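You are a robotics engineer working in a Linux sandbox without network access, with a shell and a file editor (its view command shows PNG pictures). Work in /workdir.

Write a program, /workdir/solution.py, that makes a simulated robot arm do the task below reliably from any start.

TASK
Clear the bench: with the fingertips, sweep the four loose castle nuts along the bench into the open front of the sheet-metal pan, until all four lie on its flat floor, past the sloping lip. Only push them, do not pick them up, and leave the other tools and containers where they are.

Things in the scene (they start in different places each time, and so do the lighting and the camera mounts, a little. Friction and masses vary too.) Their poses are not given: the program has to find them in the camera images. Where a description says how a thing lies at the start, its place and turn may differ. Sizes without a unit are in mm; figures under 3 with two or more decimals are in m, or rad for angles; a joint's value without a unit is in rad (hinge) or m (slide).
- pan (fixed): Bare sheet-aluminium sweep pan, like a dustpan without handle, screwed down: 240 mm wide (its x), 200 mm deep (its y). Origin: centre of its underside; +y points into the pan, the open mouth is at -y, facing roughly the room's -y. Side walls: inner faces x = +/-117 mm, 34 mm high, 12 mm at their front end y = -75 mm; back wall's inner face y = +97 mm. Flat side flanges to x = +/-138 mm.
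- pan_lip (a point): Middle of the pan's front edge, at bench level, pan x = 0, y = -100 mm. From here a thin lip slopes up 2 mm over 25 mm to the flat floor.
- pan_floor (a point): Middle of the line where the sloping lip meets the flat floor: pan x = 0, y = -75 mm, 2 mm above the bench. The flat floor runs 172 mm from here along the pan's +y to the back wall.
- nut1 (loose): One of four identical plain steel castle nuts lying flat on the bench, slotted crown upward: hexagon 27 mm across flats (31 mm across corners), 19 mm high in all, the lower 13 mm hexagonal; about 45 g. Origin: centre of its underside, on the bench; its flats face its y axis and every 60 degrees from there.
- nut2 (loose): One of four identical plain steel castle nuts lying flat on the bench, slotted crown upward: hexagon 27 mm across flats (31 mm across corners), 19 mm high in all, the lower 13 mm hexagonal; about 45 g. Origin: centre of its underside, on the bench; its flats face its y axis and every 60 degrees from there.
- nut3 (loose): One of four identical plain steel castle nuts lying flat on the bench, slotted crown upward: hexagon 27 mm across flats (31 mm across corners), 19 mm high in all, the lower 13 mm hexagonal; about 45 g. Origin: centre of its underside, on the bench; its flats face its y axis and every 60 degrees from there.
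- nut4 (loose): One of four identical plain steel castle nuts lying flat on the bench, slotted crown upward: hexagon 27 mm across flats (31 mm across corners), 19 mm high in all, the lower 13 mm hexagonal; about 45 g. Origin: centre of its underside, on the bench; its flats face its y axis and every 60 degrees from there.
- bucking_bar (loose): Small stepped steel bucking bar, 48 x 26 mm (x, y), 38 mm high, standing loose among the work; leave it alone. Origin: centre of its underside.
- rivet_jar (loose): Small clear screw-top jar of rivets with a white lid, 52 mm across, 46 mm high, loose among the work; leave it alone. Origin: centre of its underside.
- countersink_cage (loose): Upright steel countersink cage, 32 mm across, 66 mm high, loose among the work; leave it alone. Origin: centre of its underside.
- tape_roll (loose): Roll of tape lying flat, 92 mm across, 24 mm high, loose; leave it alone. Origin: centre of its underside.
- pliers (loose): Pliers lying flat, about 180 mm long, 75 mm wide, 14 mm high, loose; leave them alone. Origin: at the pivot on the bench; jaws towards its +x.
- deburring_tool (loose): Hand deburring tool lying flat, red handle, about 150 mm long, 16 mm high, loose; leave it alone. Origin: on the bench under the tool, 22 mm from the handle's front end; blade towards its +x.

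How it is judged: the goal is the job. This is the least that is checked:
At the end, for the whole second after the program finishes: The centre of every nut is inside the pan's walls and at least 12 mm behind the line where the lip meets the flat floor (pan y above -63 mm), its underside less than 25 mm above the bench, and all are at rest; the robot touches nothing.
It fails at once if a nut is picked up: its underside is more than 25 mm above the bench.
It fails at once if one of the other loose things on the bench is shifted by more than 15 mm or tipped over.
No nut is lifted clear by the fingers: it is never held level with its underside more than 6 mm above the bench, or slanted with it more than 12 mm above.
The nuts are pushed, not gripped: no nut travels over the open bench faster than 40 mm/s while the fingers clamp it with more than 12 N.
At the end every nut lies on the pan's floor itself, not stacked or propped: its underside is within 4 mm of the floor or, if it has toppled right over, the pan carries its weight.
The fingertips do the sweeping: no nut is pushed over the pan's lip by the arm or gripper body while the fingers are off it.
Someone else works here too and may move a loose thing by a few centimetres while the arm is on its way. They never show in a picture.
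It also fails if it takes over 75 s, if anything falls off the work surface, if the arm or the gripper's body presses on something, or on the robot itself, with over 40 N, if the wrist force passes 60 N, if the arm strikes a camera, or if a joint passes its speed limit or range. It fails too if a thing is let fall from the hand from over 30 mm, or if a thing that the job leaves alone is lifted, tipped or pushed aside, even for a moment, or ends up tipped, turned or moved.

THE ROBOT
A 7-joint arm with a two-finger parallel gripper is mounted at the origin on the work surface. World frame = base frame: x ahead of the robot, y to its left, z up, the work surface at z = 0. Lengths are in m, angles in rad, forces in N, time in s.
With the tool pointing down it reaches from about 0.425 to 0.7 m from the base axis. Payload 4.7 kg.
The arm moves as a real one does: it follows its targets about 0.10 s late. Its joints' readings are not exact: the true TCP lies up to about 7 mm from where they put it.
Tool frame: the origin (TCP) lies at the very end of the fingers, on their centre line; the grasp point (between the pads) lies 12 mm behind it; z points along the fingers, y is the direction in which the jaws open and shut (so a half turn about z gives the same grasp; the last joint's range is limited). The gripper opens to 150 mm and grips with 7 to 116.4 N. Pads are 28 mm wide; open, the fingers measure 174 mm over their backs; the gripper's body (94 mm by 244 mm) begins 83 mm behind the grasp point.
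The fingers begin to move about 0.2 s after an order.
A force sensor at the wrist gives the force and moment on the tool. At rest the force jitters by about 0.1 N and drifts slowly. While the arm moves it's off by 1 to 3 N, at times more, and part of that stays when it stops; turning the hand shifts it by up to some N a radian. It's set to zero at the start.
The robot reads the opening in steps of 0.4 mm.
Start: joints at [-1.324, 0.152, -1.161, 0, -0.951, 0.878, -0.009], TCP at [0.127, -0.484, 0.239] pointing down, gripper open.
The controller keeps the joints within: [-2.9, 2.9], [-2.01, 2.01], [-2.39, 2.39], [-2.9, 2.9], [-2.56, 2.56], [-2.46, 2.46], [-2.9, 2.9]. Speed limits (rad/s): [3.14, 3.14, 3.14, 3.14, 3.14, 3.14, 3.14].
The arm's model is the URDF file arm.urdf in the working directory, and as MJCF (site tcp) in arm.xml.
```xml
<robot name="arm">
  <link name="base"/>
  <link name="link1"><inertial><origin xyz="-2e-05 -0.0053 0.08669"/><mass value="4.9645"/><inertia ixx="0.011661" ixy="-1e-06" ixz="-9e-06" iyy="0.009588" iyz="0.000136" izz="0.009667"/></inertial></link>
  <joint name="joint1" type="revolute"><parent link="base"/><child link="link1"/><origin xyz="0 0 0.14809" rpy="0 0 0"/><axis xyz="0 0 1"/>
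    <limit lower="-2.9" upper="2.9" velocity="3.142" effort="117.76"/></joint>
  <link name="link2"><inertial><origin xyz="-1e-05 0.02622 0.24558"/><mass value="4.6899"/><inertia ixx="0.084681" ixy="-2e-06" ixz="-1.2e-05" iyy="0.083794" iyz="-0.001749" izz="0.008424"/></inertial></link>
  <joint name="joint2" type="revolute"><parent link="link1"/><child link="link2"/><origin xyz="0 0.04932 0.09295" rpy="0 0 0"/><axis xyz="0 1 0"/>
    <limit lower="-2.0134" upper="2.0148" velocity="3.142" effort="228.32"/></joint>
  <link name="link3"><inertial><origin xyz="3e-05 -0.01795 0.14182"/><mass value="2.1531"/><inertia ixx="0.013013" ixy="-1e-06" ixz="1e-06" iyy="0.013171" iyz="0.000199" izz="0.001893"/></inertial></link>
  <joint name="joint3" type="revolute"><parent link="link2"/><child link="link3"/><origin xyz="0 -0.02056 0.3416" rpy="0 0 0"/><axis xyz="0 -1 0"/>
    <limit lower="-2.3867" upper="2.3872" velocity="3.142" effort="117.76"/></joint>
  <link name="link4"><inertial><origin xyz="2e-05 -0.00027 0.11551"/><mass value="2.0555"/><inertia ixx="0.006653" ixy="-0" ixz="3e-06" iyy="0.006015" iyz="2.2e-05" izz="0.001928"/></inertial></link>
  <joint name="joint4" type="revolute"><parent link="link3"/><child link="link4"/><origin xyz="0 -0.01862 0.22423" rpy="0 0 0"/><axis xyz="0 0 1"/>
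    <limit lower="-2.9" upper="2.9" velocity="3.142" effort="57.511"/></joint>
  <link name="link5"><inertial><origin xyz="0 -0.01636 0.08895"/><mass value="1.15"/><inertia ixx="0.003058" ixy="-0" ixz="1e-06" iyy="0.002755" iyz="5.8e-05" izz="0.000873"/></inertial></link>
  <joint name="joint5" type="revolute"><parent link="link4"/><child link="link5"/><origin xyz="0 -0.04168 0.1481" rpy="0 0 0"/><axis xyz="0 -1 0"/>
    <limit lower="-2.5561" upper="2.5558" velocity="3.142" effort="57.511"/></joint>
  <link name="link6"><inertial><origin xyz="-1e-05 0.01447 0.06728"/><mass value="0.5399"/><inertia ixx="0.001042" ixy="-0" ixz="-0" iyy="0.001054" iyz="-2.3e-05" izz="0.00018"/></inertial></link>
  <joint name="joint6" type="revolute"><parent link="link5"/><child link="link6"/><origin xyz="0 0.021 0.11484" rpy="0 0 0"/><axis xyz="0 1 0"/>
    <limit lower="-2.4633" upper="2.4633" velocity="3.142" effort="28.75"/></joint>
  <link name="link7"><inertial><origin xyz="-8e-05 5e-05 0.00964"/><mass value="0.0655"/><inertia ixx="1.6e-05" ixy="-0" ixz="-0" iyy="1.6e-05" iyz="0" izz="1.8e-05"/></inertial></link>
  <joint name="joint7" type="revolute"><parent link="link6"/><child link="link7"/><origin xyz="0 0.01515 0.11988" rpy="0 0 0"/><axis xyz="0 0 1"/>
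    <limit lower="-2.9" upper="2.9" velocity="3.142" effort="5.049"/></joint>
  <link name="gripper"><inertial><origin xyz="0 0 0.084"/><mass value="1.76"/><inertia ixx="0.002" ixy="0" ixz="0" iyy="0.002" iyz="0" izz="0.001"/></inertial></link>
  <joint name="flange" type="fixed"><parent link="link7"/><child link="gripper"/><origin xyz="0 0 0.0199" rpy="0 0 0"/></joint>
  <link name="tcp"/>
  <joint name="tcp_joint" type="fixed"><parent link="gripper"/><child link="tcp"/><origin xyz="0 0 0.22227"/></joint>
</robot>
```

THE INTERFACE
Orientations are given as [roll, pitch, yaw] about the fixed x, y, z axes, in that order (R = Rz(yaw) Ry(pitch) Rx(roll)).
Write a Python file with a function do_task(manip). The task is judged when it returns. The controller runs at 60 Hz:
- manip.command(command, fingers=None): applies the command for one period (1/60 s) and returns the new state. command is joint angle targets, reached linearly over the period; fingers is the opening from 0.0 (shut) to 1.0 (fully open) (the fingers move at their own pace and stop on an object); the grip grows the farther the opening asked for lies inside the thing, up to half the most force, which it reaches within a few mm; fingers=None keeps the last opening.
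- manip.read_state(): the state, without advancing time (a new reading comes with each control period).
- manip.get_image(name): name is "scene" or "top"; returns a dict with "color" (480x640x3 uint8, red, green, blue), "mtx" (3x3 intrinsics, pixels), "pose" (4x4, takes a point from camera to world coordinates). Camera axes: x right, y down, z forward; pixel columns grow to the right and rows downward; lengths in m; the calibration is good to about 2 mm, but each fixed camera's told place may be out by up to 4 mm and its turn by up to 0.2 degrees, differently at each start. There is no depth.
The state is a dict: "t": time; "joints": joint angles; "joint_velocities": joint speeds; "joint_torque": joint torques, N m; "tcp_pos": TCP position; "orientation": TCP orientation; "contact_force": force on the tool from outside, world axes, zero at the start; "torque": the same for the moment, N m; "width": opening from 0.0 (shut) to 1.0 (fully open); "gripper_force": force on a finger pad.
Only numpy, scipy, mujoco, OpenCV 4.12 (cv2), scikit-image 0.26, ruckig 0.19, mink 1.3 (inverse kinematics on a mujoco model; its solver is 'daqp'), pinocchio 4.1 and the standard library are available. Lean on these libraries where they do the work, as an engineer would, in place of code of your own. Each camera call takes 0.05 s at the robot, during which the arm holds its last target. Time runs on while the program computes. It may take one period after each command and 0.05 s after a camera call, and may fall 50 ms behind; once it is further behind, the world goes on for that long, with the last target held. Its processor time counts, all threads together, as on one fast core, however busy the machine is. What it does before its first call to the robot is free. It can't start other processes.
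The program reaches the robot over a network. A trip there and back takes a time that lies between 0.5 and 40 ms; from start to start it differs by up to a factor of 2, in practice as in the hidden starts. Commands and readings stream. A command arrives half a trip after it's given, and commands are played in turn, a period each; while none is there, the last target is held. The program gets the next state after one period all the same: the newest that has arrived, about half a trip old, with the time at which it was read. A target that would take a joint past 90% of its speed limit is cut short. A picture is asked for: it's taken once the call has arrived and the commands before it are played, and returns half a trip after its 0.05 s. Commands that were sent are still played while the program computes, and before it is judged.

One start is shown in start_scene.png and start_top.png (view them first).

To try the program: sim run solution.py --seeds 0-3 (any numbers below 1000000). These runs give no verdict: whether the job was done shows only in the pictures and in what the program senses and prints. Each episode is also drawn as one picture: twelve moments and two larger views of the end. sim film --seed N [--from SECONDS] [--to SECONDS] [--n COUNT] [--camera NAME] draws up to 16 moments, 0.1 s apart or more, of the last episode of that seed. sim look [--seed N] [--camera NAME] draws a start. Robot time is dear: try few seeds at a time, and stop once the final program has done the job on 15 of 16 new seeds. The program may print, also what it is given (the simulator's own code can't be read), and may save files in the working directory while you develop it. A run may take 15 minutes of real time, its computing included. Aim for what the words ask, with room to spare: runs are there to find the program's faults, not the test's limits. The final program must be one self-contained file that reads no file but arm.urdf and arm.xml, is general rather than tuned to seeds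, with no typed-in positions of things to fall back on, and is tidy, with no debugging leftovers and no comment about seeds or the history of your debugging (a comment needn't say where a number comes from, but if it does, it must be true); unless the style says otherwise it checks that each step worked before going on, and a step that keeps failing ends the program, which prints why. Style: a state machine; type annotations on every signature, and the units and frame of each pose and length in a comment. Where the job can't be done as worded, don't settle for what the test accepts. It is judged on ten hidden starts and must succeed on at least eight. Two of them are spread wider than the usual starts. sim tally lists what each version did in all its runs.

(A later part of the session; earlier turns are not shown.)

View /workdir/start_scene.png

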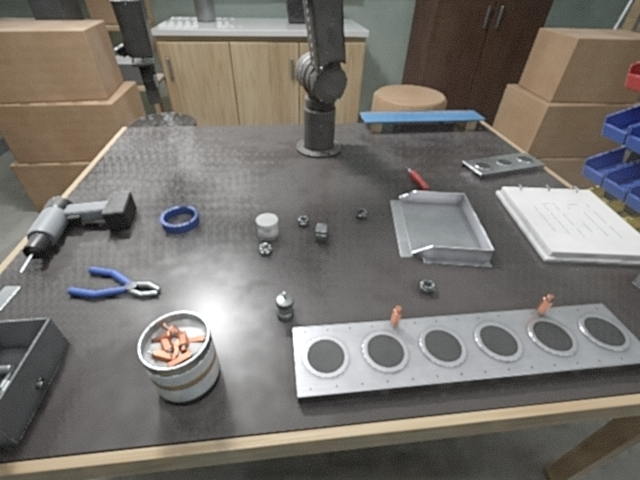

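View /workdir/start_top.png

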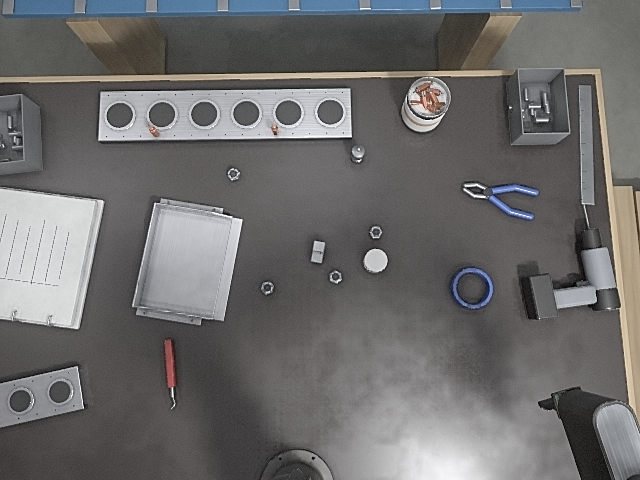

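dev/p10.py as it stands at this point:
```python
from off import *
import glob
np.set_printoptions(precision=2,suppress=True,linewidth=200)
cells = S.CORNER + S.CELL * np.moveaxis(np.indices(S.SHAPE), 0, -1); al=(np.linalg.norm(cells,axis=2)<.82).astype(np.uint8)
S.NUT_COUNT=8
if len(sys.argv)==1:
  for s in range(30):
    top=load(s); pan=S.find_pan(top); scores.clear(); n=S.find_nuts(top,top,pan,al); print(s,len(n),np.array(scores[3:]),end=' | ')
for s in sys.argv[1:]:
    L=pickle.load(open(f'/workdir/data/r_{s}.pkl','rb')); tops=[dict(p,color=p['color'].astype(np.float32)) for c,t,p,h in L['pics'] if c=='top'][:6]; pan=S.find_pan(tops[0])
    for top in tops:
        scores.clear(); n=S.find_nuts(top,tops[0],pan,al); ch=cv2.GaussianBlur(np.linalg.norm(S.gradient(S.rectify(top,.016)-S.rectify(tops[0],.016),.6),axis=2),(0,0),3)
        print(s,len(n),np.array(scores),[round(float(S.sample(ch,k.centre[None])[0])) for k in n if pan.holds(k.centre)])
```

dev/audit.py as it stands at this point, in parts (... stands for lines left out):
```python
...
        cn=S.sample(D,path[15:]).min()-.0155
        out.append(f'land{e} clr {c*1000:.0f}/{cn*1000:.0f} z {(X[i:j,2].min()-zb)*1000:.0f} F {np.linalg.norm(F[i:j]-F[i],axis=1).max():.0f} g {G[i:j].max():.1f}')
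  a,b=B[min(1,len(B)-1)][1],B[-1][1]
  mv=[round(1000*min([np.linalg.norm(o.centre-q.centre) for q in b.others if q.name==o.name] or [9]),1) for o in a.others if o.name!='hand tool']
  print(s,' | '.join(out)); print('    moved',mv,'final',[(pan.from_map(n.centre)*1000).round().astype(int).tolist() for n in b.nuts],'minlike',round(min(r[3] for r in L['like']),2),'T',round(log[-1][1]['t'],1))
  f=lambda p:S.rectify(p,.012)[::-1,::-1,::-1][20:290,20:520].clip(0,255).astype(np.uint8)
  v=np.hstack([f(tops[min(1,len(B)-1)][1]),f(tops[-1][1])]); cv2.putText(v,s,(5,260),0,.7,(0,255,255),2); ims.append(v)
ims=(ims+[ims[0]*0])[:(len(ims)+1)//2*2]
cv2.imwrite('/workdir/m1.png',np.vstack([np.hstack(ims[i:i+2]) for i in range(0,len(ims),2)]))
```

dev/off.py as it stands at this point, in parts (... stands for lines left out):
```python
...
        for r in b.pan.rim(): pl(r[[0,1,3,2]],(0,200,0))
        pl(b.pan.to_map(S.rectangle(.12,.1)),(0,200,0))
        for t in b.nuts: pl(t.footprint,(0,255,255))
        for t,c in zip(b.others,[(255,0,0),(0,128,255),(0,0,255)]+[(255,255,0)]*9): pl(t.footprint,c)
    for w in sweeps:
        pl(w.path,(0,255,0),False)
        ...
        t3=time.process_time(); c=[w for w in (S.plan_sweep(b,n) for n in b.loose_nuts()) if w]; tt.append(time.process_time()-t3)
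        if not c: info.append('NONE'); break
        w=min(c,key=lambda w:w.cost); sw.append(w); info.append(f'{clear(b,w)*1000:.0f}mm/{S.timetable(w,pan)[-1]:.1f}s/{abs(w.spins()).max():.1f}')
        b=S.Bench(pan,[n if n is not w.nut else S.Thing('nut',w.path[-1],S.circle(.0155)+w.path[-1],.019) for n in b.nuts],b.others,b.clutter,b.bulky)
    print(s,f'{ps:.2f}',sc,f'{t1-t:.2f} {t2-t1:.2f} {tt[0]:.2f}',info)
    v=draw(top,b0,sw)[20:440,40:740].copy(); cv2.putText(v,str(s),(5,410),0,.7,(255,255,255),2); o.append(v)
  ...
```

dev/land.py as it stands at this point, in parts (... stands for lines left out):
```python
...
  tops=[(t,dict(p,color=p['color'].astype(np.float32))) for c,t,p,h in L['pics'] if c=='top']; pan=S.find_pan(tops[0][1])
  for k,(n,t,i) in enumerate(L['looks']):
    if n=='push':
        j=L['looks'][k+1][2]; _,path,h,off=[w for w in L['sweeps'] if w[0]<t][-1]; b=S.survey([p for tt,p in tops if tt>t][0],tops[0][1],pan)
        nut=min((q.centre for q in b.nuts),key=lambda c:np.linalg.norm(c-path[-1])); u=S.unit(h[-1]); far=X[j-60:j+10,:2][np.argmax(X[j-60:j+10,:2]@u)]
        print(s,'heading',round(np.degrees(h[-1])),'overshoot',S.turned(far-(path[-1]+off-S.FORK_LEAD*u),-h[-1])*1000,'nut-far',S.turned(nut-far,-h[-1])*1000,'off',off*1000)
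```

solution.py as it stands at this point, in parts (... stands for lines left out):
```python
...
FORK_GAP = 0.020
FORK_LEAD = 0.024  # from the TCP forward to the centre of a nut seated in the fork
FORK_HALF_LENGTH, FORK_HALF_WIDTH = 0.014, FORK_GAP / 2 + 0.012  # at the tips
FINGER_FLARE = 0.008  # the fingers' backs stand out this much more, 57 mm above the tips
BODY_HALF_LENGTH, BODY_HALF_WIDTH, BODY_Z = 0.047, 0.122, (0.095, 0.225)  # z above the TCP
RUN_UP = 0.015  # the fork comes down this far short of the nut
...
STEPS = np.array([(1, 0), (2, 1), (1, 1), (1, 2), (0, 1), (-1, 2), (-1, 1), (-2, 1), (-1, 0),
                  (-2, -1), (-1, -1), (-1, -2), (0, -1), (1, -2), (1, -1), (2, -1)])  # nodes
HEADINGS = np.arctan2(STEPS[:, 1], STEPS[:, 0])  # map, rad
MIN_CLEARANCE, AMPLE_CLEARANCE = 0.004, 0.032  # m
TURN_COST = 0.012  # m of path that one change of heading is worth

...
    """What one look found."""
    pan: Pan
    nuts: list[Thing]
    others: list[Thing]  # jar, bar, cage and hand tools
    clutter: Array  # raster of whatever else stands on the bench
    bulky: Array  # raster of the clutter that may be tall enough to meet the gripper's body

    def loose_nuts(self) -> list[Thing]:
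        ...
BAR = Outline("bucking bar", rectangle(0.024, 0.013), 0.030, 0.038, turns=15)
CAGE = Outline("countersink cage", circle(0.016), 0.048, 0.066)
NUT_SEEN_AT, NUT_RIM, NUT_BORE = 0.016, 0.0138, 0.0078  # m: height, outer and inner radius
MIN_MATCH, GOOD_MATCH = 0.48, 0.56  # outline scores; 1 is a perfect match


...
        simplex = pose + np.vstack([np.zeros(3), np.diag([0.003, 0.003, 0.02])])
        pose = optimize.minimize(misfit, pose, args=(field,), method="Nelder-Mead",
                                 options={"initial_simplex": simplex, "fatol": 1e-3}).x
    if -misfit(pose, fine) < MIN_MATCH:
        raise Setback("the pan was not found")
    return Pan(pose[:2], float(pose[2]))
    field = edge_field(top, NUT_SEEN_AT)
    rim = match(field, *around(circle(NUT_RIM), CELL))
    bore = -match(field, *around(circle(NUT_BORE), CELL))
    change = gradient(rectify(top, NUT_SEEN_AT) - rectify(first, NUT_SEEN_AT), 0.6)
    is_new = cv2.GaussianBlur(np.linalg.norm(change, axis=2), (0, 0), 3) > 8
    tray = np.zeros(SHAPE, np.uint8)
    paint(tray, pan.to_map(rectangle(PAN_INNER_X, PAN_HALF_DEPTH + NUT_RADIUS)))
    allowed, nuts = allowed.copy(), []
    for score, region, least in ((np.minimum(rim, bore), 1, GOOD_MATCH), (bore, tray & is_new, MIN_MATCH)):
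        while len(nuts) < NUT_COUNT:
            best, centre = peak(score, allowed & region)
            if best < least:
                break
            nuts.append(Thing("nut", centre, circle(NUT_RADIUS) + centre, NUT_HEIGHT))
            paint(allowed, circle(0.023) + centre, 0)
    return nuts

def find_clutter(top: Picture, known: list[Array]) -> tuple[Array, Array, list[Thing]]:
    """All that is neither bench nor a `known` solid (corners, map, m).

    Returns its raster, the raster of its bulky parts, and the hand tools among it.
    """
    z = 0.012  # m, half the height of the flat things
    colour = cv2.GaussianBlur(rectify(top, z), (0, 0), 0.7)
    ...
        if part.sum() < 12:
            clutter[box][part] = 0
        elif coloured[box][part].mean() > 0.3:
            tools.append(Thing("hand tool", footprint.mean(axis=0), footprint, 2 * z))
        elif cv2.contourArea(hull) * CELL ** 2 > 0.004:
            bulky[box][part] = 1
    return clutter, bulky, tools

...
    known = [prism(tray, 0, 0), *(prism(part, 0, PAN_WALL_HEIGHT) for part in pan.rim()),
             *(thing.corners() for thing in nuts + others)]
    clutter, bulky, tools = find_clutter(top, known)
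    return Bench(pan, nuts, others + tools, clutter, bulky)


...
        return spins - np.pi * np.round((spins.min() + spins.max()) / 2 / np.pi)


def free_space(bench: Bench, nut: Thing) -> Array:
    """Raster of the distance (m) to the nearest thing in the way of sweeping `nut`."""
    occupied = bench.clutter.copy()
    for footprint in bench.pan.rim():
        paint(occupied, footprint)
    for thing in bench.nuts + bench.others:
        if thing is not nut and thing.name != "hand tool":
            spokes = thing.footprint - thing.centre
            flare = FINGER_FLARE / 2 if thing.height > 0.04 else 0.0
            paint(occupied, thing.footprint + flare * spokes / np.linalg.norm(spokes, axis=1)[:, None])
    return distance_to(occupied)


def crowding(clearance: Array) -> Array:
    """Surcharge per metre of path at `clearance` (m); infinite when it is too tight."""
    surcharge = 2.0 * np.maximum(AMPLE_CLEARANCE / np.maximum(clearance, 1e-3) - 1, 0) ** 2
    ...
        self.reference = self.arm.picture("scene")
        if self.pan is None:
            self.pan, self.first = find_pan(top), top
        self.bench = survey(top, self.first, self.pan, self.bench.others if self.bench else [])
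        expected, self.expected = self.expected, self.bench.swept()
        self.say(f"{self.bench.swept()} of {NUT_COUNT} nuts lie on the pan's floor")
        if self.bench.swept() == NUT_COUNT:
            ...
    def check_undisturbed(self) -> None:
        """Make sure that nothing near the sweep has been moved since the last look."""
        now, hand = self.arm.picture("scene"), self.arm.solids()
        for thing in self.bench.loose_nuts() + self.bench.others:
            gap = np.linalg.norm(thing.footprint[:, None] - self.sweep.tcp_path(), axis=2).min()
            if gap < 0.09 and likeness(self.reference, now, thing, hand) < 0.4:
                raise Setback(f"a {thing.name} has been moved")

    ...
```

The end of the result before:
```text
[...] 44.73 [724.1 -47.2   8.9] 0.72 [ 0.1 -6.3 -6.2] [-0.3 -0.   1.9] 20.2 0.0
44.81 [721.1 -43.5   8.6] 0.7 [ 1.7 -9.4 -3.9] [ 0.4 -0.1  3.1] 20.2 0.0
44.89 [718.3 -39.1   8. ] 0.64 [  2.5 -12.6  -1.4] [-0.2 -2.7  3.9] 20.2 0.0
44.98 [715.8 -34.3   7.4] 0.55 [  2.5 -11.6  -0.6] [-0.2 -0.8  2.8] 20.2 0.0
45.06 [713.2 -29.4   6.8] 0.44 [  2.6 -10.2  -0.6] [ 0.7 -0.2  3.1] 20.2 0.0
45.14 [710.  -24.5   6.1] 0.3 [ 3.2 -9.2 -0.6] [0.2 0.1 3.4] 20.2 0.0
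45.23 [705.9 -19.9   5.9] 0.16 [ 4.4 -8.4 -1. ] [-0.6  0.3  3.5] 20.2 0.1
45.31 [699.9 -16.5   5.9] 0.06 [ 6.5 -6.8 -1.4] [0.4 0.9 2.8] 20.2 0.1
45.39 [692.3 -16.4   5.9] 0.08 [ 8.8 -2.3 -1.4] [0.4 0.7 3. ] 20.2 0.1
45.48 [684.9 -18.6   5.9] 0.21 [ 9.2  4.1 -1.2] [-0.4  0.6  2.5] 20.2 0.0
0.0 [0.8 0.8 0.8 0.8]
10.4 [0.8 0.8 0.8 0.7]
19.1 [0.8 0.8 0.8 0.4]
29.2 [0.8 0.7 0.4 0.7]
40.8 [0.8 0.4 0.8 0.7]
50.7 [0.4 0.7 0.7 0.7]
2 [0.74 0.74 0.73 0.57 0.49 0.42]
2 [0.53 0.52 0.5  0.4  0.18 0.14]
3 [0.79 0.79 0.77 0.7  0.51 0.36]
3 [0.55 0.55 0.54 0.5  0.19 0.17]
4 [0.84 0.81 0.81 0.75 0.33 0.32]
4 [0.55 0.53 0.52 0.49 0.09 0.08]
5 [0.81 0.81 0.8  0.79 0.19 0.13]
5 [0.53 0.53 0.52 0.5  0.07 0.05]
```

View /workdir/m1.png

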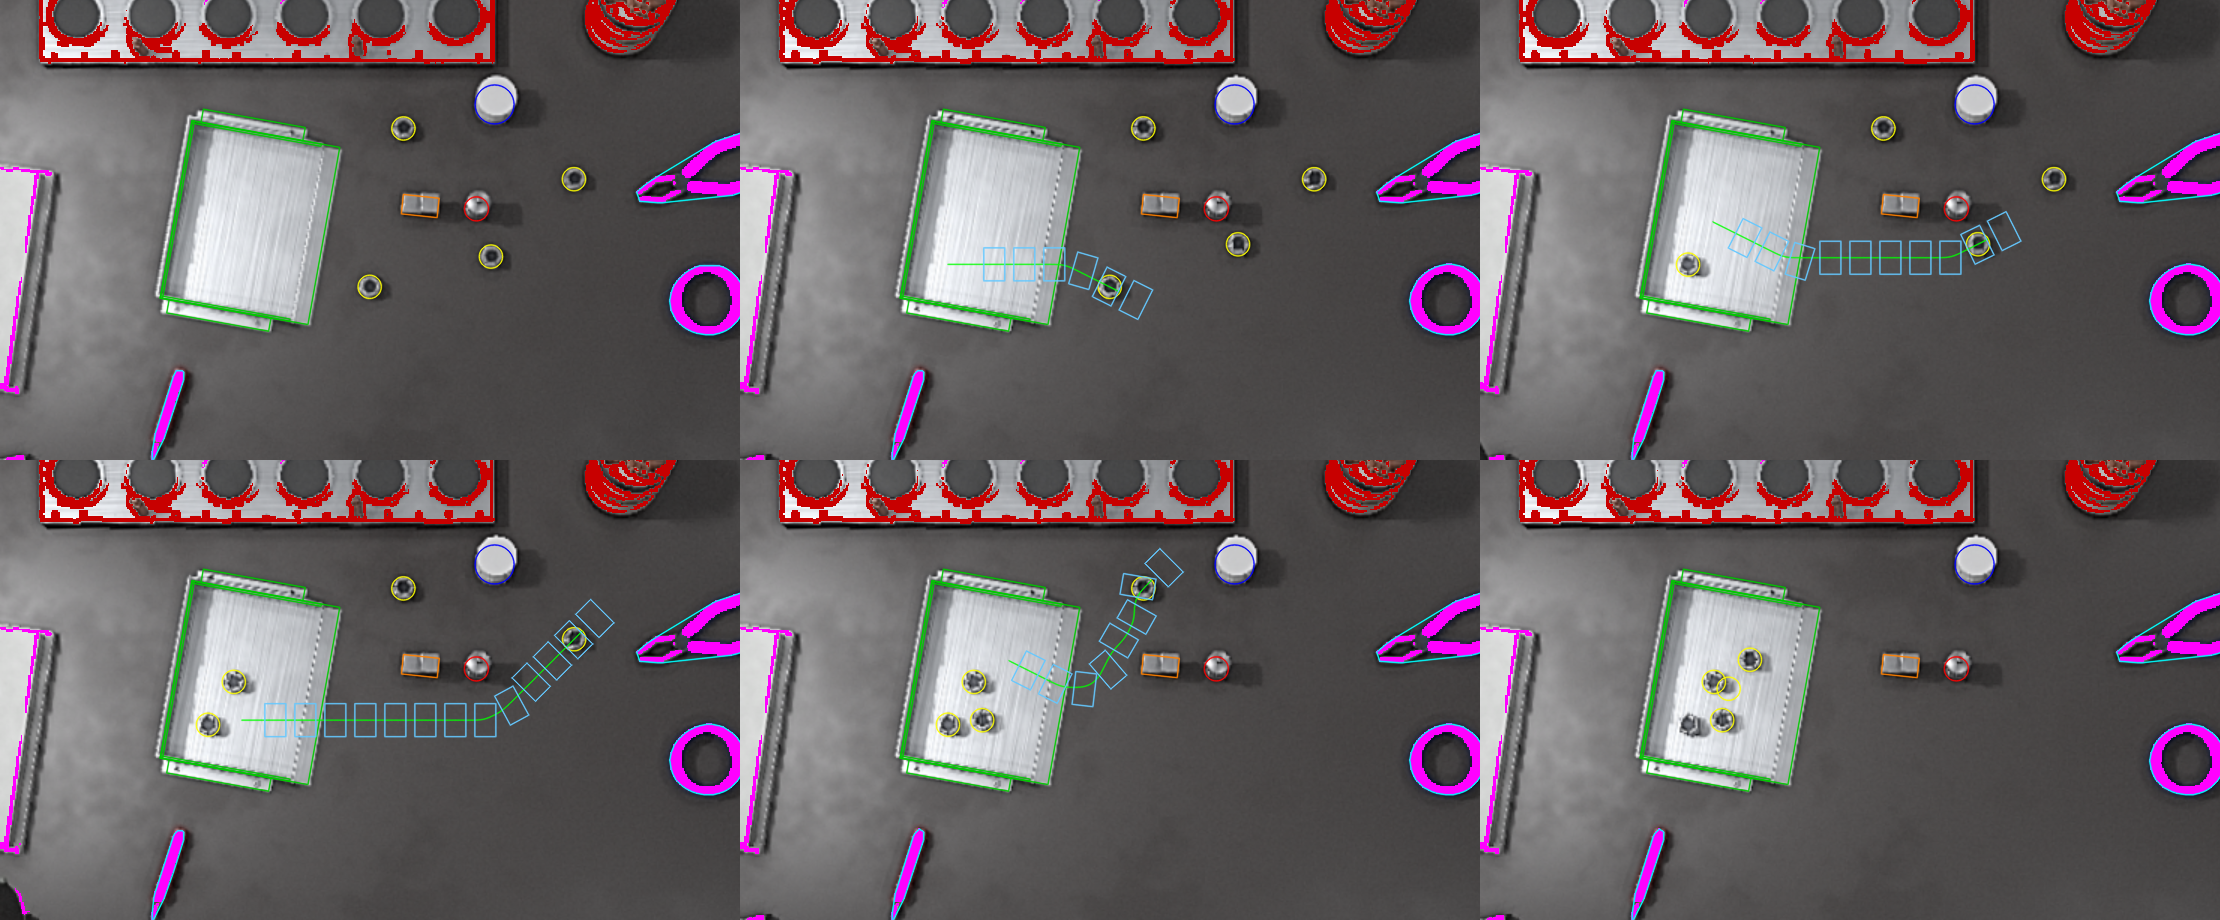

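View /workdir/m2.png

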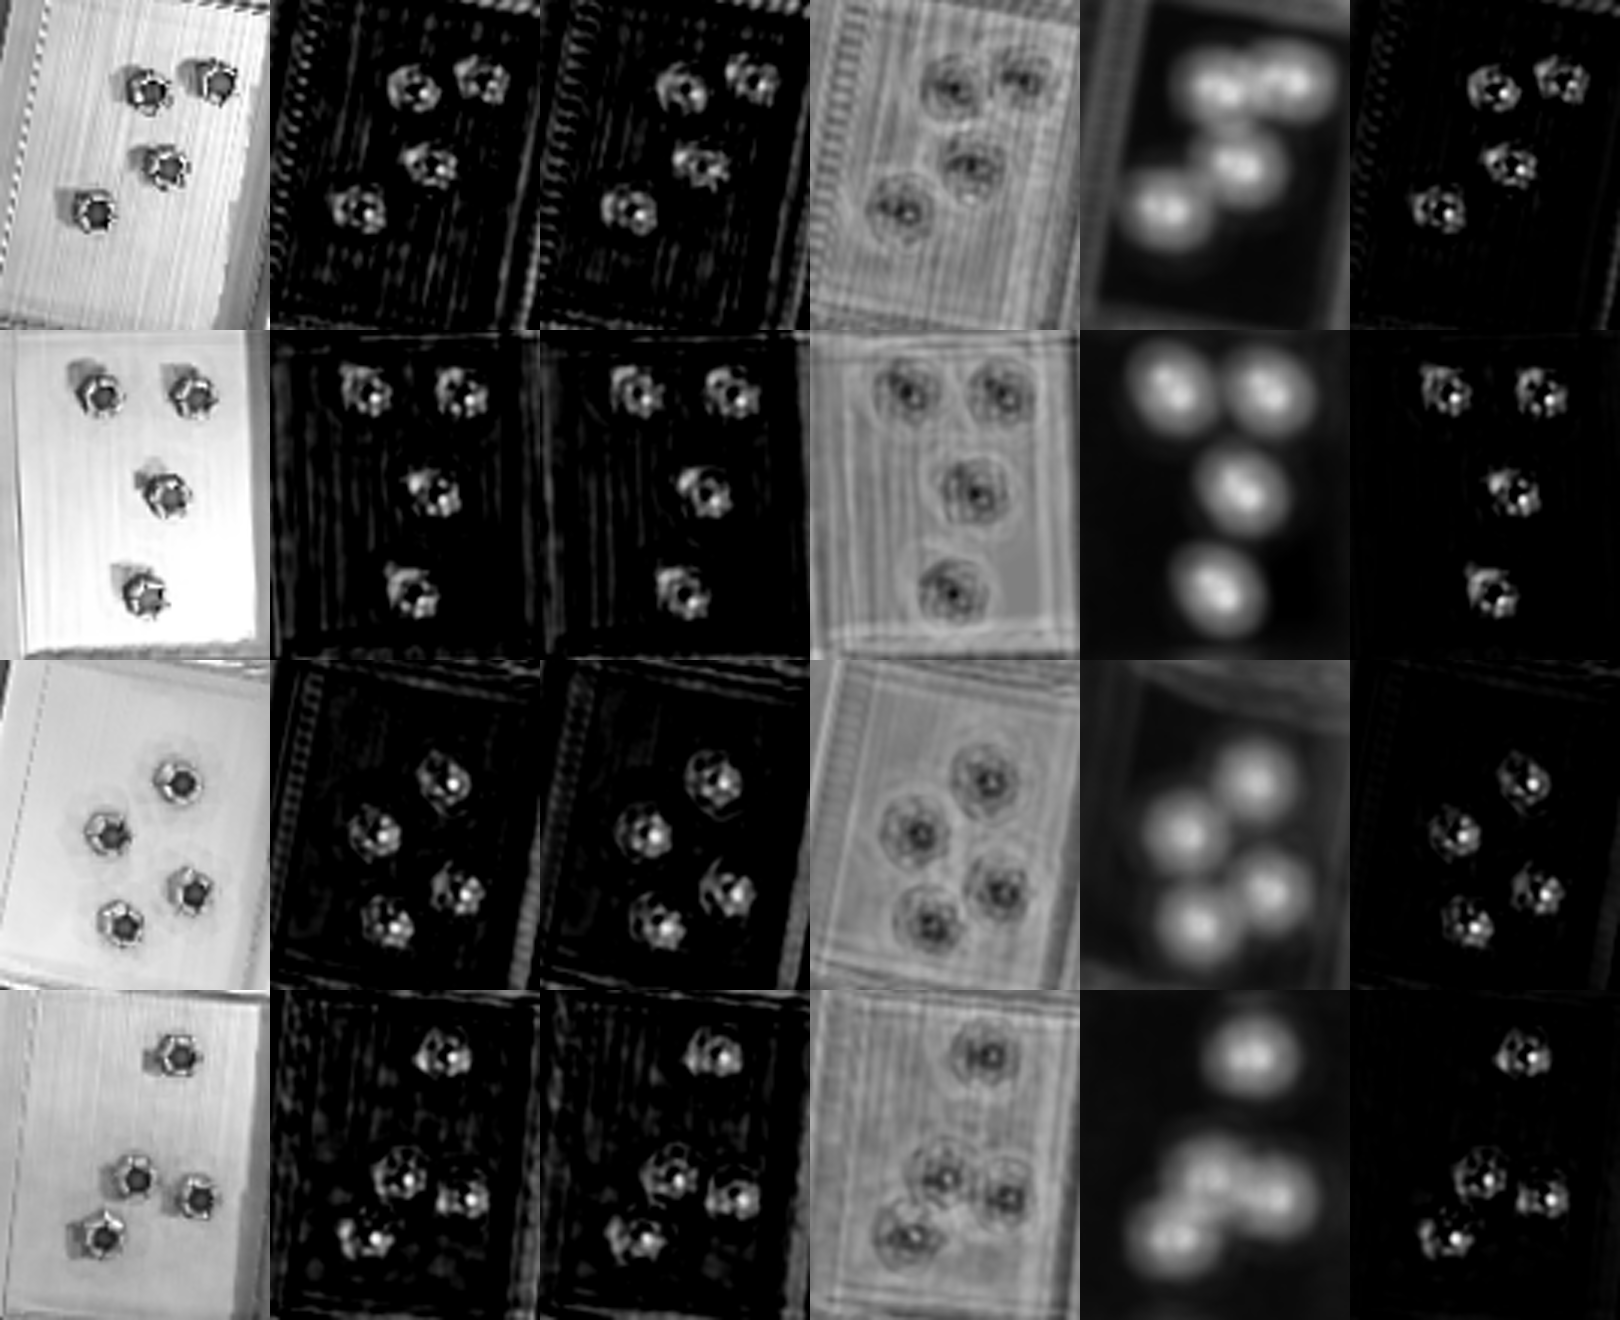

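```bash
cd /workdir; python3 - <<'E'
s=open('solution.py').read()
def rep(a,b):
    global s
    assert s.count(a)==1,a
    s=s.replace(a,b)
def between(a,b,new):
    global s
    i=s.index(a); j=s.index(b,i); s=s[:i]+new+s[j:]
between("    change = gradient(","        while len(nuts)",'''    change = gradient(rectify(top, NUT_SEEN_AT) - rectify(first, NUT_SEEN_AT), 0.6)
    change = np.linalg.norm(change, axis=2)
    novelty = cv2.GaussianBlur(change / (change + 10), (0, 0), 3.5)
    tray = np.zeros(SHAPE, np.uint8)
    paint(tray, pan.to_map(rectangle(PAN_INNER_X, PAN_HALF_DEPTH + NUT_RADIUS)))
    allowed, nuts = allowed.copy(), []
    for score, region, least in ((np.minimum(rim, bore), 1, GOOD_MATCH),
                                 (bore * novelty, tray, IN_PAN_MATCH)):
''')
rep("paint(allowed, circle(0.023) + centre, 0)","paint(allowed, circle(0.024) + centre, 0)")
rep("MIN_MATCH, GOOD_MATCH = 0.48, 0.56  # outline scores; 1 is a perfect match","GOOD_MATCH, IN_PAN_MATCH, SAME_LOOK = 0.56, 0.28, 0.5  # least scores; 1 is a perfect match")
rep("-misfit(pose, fine) < MIN_MATCH","-misfit(pose, fine) < GOOD_MATCH")
rep("thing, hand) < 0.4","thing, hand) < SAME_LOOK")
rep('''    others: list[Thing]  # jar, bar, cage and hand tools
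    clutter: Array  # raster of whatever else stands on the bench
''','''    others: list[Thing]  # jar, bar and cage
    tools: list[Thing]  # tape, pliers and deburring tool, which are also in the clutter
    clutter: Array  # raster of whatever else stands on the bench
''')
rep("Bench(pan, nuts, others + tools, clutter, bulky)","Bench(pan, nuts, others, tools, clutter, bulky)")
rep("self.bench.loose_nuts() + self.bench.others:","self.bench.loose_nuts() + self.bench.others + self.bench.tools:")
rep('''        self.bench = survey(top, self.first, self.pan, self.bench.others if self.bench else [])
''','''        not_nuts = self.bench.others + self.bench.tools if self.bench else []
        self.bench = survey(top, self.first, self.pan, not_nuts)
''')
rep('''        elif cv2.contourArea(hull) * CELL ** 2 > 0.004:
''','''        elif cv2.contourArea(hull) * CELL ** 2 > 0.004 and np.ptp(footprint, axis=0).max() < 0.3:
''')
rep('''    Returns its raster, the raster of its bulky parts, and the hand tools among it.
''','''    Returns its raster, the raster of its bulky parts, and the tools among it. The tools are the
    blue or red parts. Of the rest, a large part is bulky unless it is so long as to be a plate.
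''')
rep('Thing("hand tool"','Thing("tool"')
between("def free_space","def crowding",'''def free_space(bench: Bench, nut: Thing) -> Array:
    """Raster of the room (m) for sweeping `nut`; what must be left alone gets a wider berth."""
    harmless, untouchable = np.zeros(SHAPE, np.uint8), bench.clutter.copy()
    for footprint in bench.pan.rim() + [other.footprint for other in bench.nuts if other is not nut]:
        paint(harmless, footprint)
    for thing in bench.others:
        flare = FINGER_FLARE * np.clip((thing.height - SWEEP_Z - FLARE_Z[0]) / np.ptp(FLARE_Z), 0, 1)
        paint(untouchable, (thing.footprint[:, None] + circle(flare)).reshape(-1, 2))
    return np.minimum(distance_to(harmless) + BERTH / 2, distance_to(untouchable) - BERTH / 2)


''')
rep("FINGER_FLARE = 0.008  # the fingers' backs stand out this much more, 57 mm above the tips","FINGER_FLARE, FLARE_Z = 0.008, (0.033, 0.057)  # their backs slope out by this, over these heights")
rep("MIN_CLEARANCE, AMPLE_CLEARANCE = 0.004, 0.032  # m","MIN_CLEARANCE, AMPLE_CLEARANCE = 0.004, 0.030  # m\nBERTH = 0.006  # m more room for what must be left alone than for the pan and other nuts")
open('solution.py','w').write(s)
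E
sed -i 's/b.others,b.clutter/b.others,b.tools,b.clutter/; s/zip(b.others,/zip(b.others+b.tools,/' dev/off.py
sed -i 's/tops\[0\]\[1\],pan)/tops[0][1],pan,[])/' dev/land.py
sed -i 's/mv=\[round(1000\*min/mv=[round(1000*float(min/; s/or \[9\]),1)/or [9])),1)/' dev/audit.py
cat > dev/stress.py <<'E'
from off import *
rng=np.random.default_rng(0); o=[]; C=[]
def leave(b,w):
    occ=b.clutter.copy()
    for t in b.others: S.paint(occ,t.footprint)
    D=S.distance_to(occ); return min(S.sample(D,S.turned(S.FINGER_POINTS,h)+p).min() for p,h in zip(w.path[::3],w.headings[::3]))
for s in range(30):
    top=load(s); pan=S.find_pan(top); b0=S.survey(top,top,pan,[]); assert len(b0.loose_nuts())==4
    for trial in range(3):
        b=b0
        if trial:
            occ=b0.clutter.copy(); S.paint(occ,pan.to_map(S.rectangle(.138,.1)))
            for t in b0.others+b0.tools: S.paint(occ,t.footprint)
            nuts=[]
            while len(nuts)<4:
                c=rng.uniform([.33,-.36],[.72,.3]); l=pan.from_map(c)
                if .41<np.linalg.norm(c)<.72 and l[1]<-.02 and S.sample(S.distance_to(occ),c[None])[0]>.033: nuts.append(S.Thing('nut',c,S.circle(.0155)+c,.019)); S.paint(occ,nuts[-1].footprint)
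            b=S.Bench(pan,nuts,b0.others,b0.tools,b0.clutter,b0.bulky)
        b1=b; sw=[]; info=[]; bad=False; T=0
        while b.loose_nuts():
            c=[w for w in (S.plan_sweep(b,n) for n in b.loose_nuts()) if w]; c2=[w for w in c if abs(w.spins()).max()<S.MAX_SPIN]
            if not c2: info.append('NONE' if not c else 'SPIN'); bad=True; break
            w=min(c2,key=lambda w:w.cost); sw.append(w); cl=leave(b,w)*1000; T+=S.timetable(w,pan)[-1]; info.append(f'{cl:.0f}'); bad|=cl<14; C.append((trial>0,cl))
            b=S.Bench(pan,[n if n is not w.nut else S.Thing('nut',w.path[-1],S.circle(.0155)+w.path[-1],.019) for n in b.nuts],b.others,b.tools,b.clutter,b.bulky)
        if bad or T>21: print(s,trial,info,round(T,1))
        if bad: v=draw(top,b1,sw)[20:440,40:740].copy(); cv2.putText(v,f'{s} {info}',(5,410),0,.7,(255,255,255),2); o.append(v)
C=np.array(C); print([np.percentile(C[C[:,0]==k,1],[0,5,25,50]).round() for k in (0,1)])
if o: oo=(o+[o[0]*0]*12)[:min(12,(len(o)+2)//3*3)]; cv2.imwrite('/workdir/m1.png',np.vstack([np.hstack(oo[i:i+3]) for i in range(0,len(oo),3)]))
E
python3 dev/p10.py 1 2 3 4 5 | cut -c1-90; python3 dev/stress.py
```

View /workdir/m1.png

```text
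1 4 [0.84 0.81 0.81 0.78 0.42 0.  ] []
1 4 [0.83 0.8  0.77 0.42 0.42 0.16] [16]
1 4 [0.83 0.77 0.42 0.46 0.44 0.16] [18, 18]
1 4 [0.77 0.42 0.43 0.43 0.42 0.16] [18, 16, 18]
1 4 [0.46 0.47 0.46 0.46 0.42 0.16] [19, 18, 18, 16]
1 4 [0.47 0.47 0.46 0.45 0.43 0.15] [19, 18, 18, 16]
2 4 [ 0.83  0.82  0.79  0.77  0.55 -0.  ] []
2 4 [0.8  0.77 0.77 0.71 0.56 0.2 ] []
2 4 [0.78 0.77 0.76 0.56 0.48 0.24] [25]
2 4 [0.76 0.71 0.55 0.48 0.38 0.24] [25, 27]
2 4 [0.76 0.55 0.49 0.48 0.37 0.24] [26, 25, 27]
2 4 [0.56 0.48 0.48 0.46 0.37 0.24] [26, 25, 25, 27]
3 4 [0.83 0.81 0.79 0.79 0.43 0.  ] []
3 4 [0.82 0.81 0.79 0.79 0.44 0.04] []
3 4 [0.82 0.8  0.79 0.43 0.5  0.22] [24]
3 5 [0.83 0.8  0.44 0.5  0.49 0.3  0.23] [24, 24, 26]
3 5 [0.8  0.44 0.5  0.49 0.44 0.3  0.27] [24, 24, 25, 26]
3 5 [0.43 0.5  0.5  0.49 0.45 0.3  0.27] [24, 24, 24, 25, 26]
4 4 [ 0.82  0.81  0.81  0.73  0.43 -0.  ] []
4 4 [0.83 0.82 0.82 0.75 0.44 0.14] []
4 4 [0.83 0.82 0.82 0.44 0.5  0.15] [23]
4 4 [0.82 0.82 0.45 0.51 0.5  0.15] [23, 23]
4 4 [0.82 0.44 0.51 0.5  0.49 0.15] [23, 23, 22]
4 4 [0.44 0.51 0.5  0.5  0.45 0.15] [23, 23, 23, 20]
5 4 [ 0.83  0.78  0.76  0.76  0.38 -0.  ] []
5 4 [0.83 0.79 0.76 0.76 0.38 0.04] []
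5 4 [0.83 0.79 0.77 0.38 0.48 0.06] [21]
5 4 [0.79 0.76 0.38 0.49 0.48 0.13] [22, 21]
5 4 [0.79 0.4  0.49 0.48 0.48 0.13] [22, 20, 21]
5 4 [0.38 0.49 0.49 0.48 0.48 0.13] [22, 21, 20, 20]
0 1 ['113', '35', '42', '18'] 22.2
3 2 ['62', '25', '29', 'NONE'] 13.5
9 2 ['112', '18', '30', '12'] 21.1
10 1 ['89', '74', '52', 'NONE'] 10.8
10 2 ['59', '39', '16', '18'] 23.5
12 2 ['26', '106', '51', 'NONE'] 10.2
15 2 ['35', '60', '29', 'NONE'] 19.9
16 1 ['42', '32', '41', '37'] 21.3
20 1 ['27', '62', '28', 'NONE'] 13.6
21 2 ['142', '20', '31', '7'] 18.0
23 1 ['36', '38', '44', '19'] 21.4
24 1 ['36', '52', '27', '9'] 16.4
25 2 ['33', '15', 'NONE'] 11.4
26 2 ['34', '27', '28', '17'] 23.0
28 1 ['80', '19', '29', '10'] 17.6
[array([17., 22., 27., 33.]), array([ 7., 18., 27., 33.])]
```

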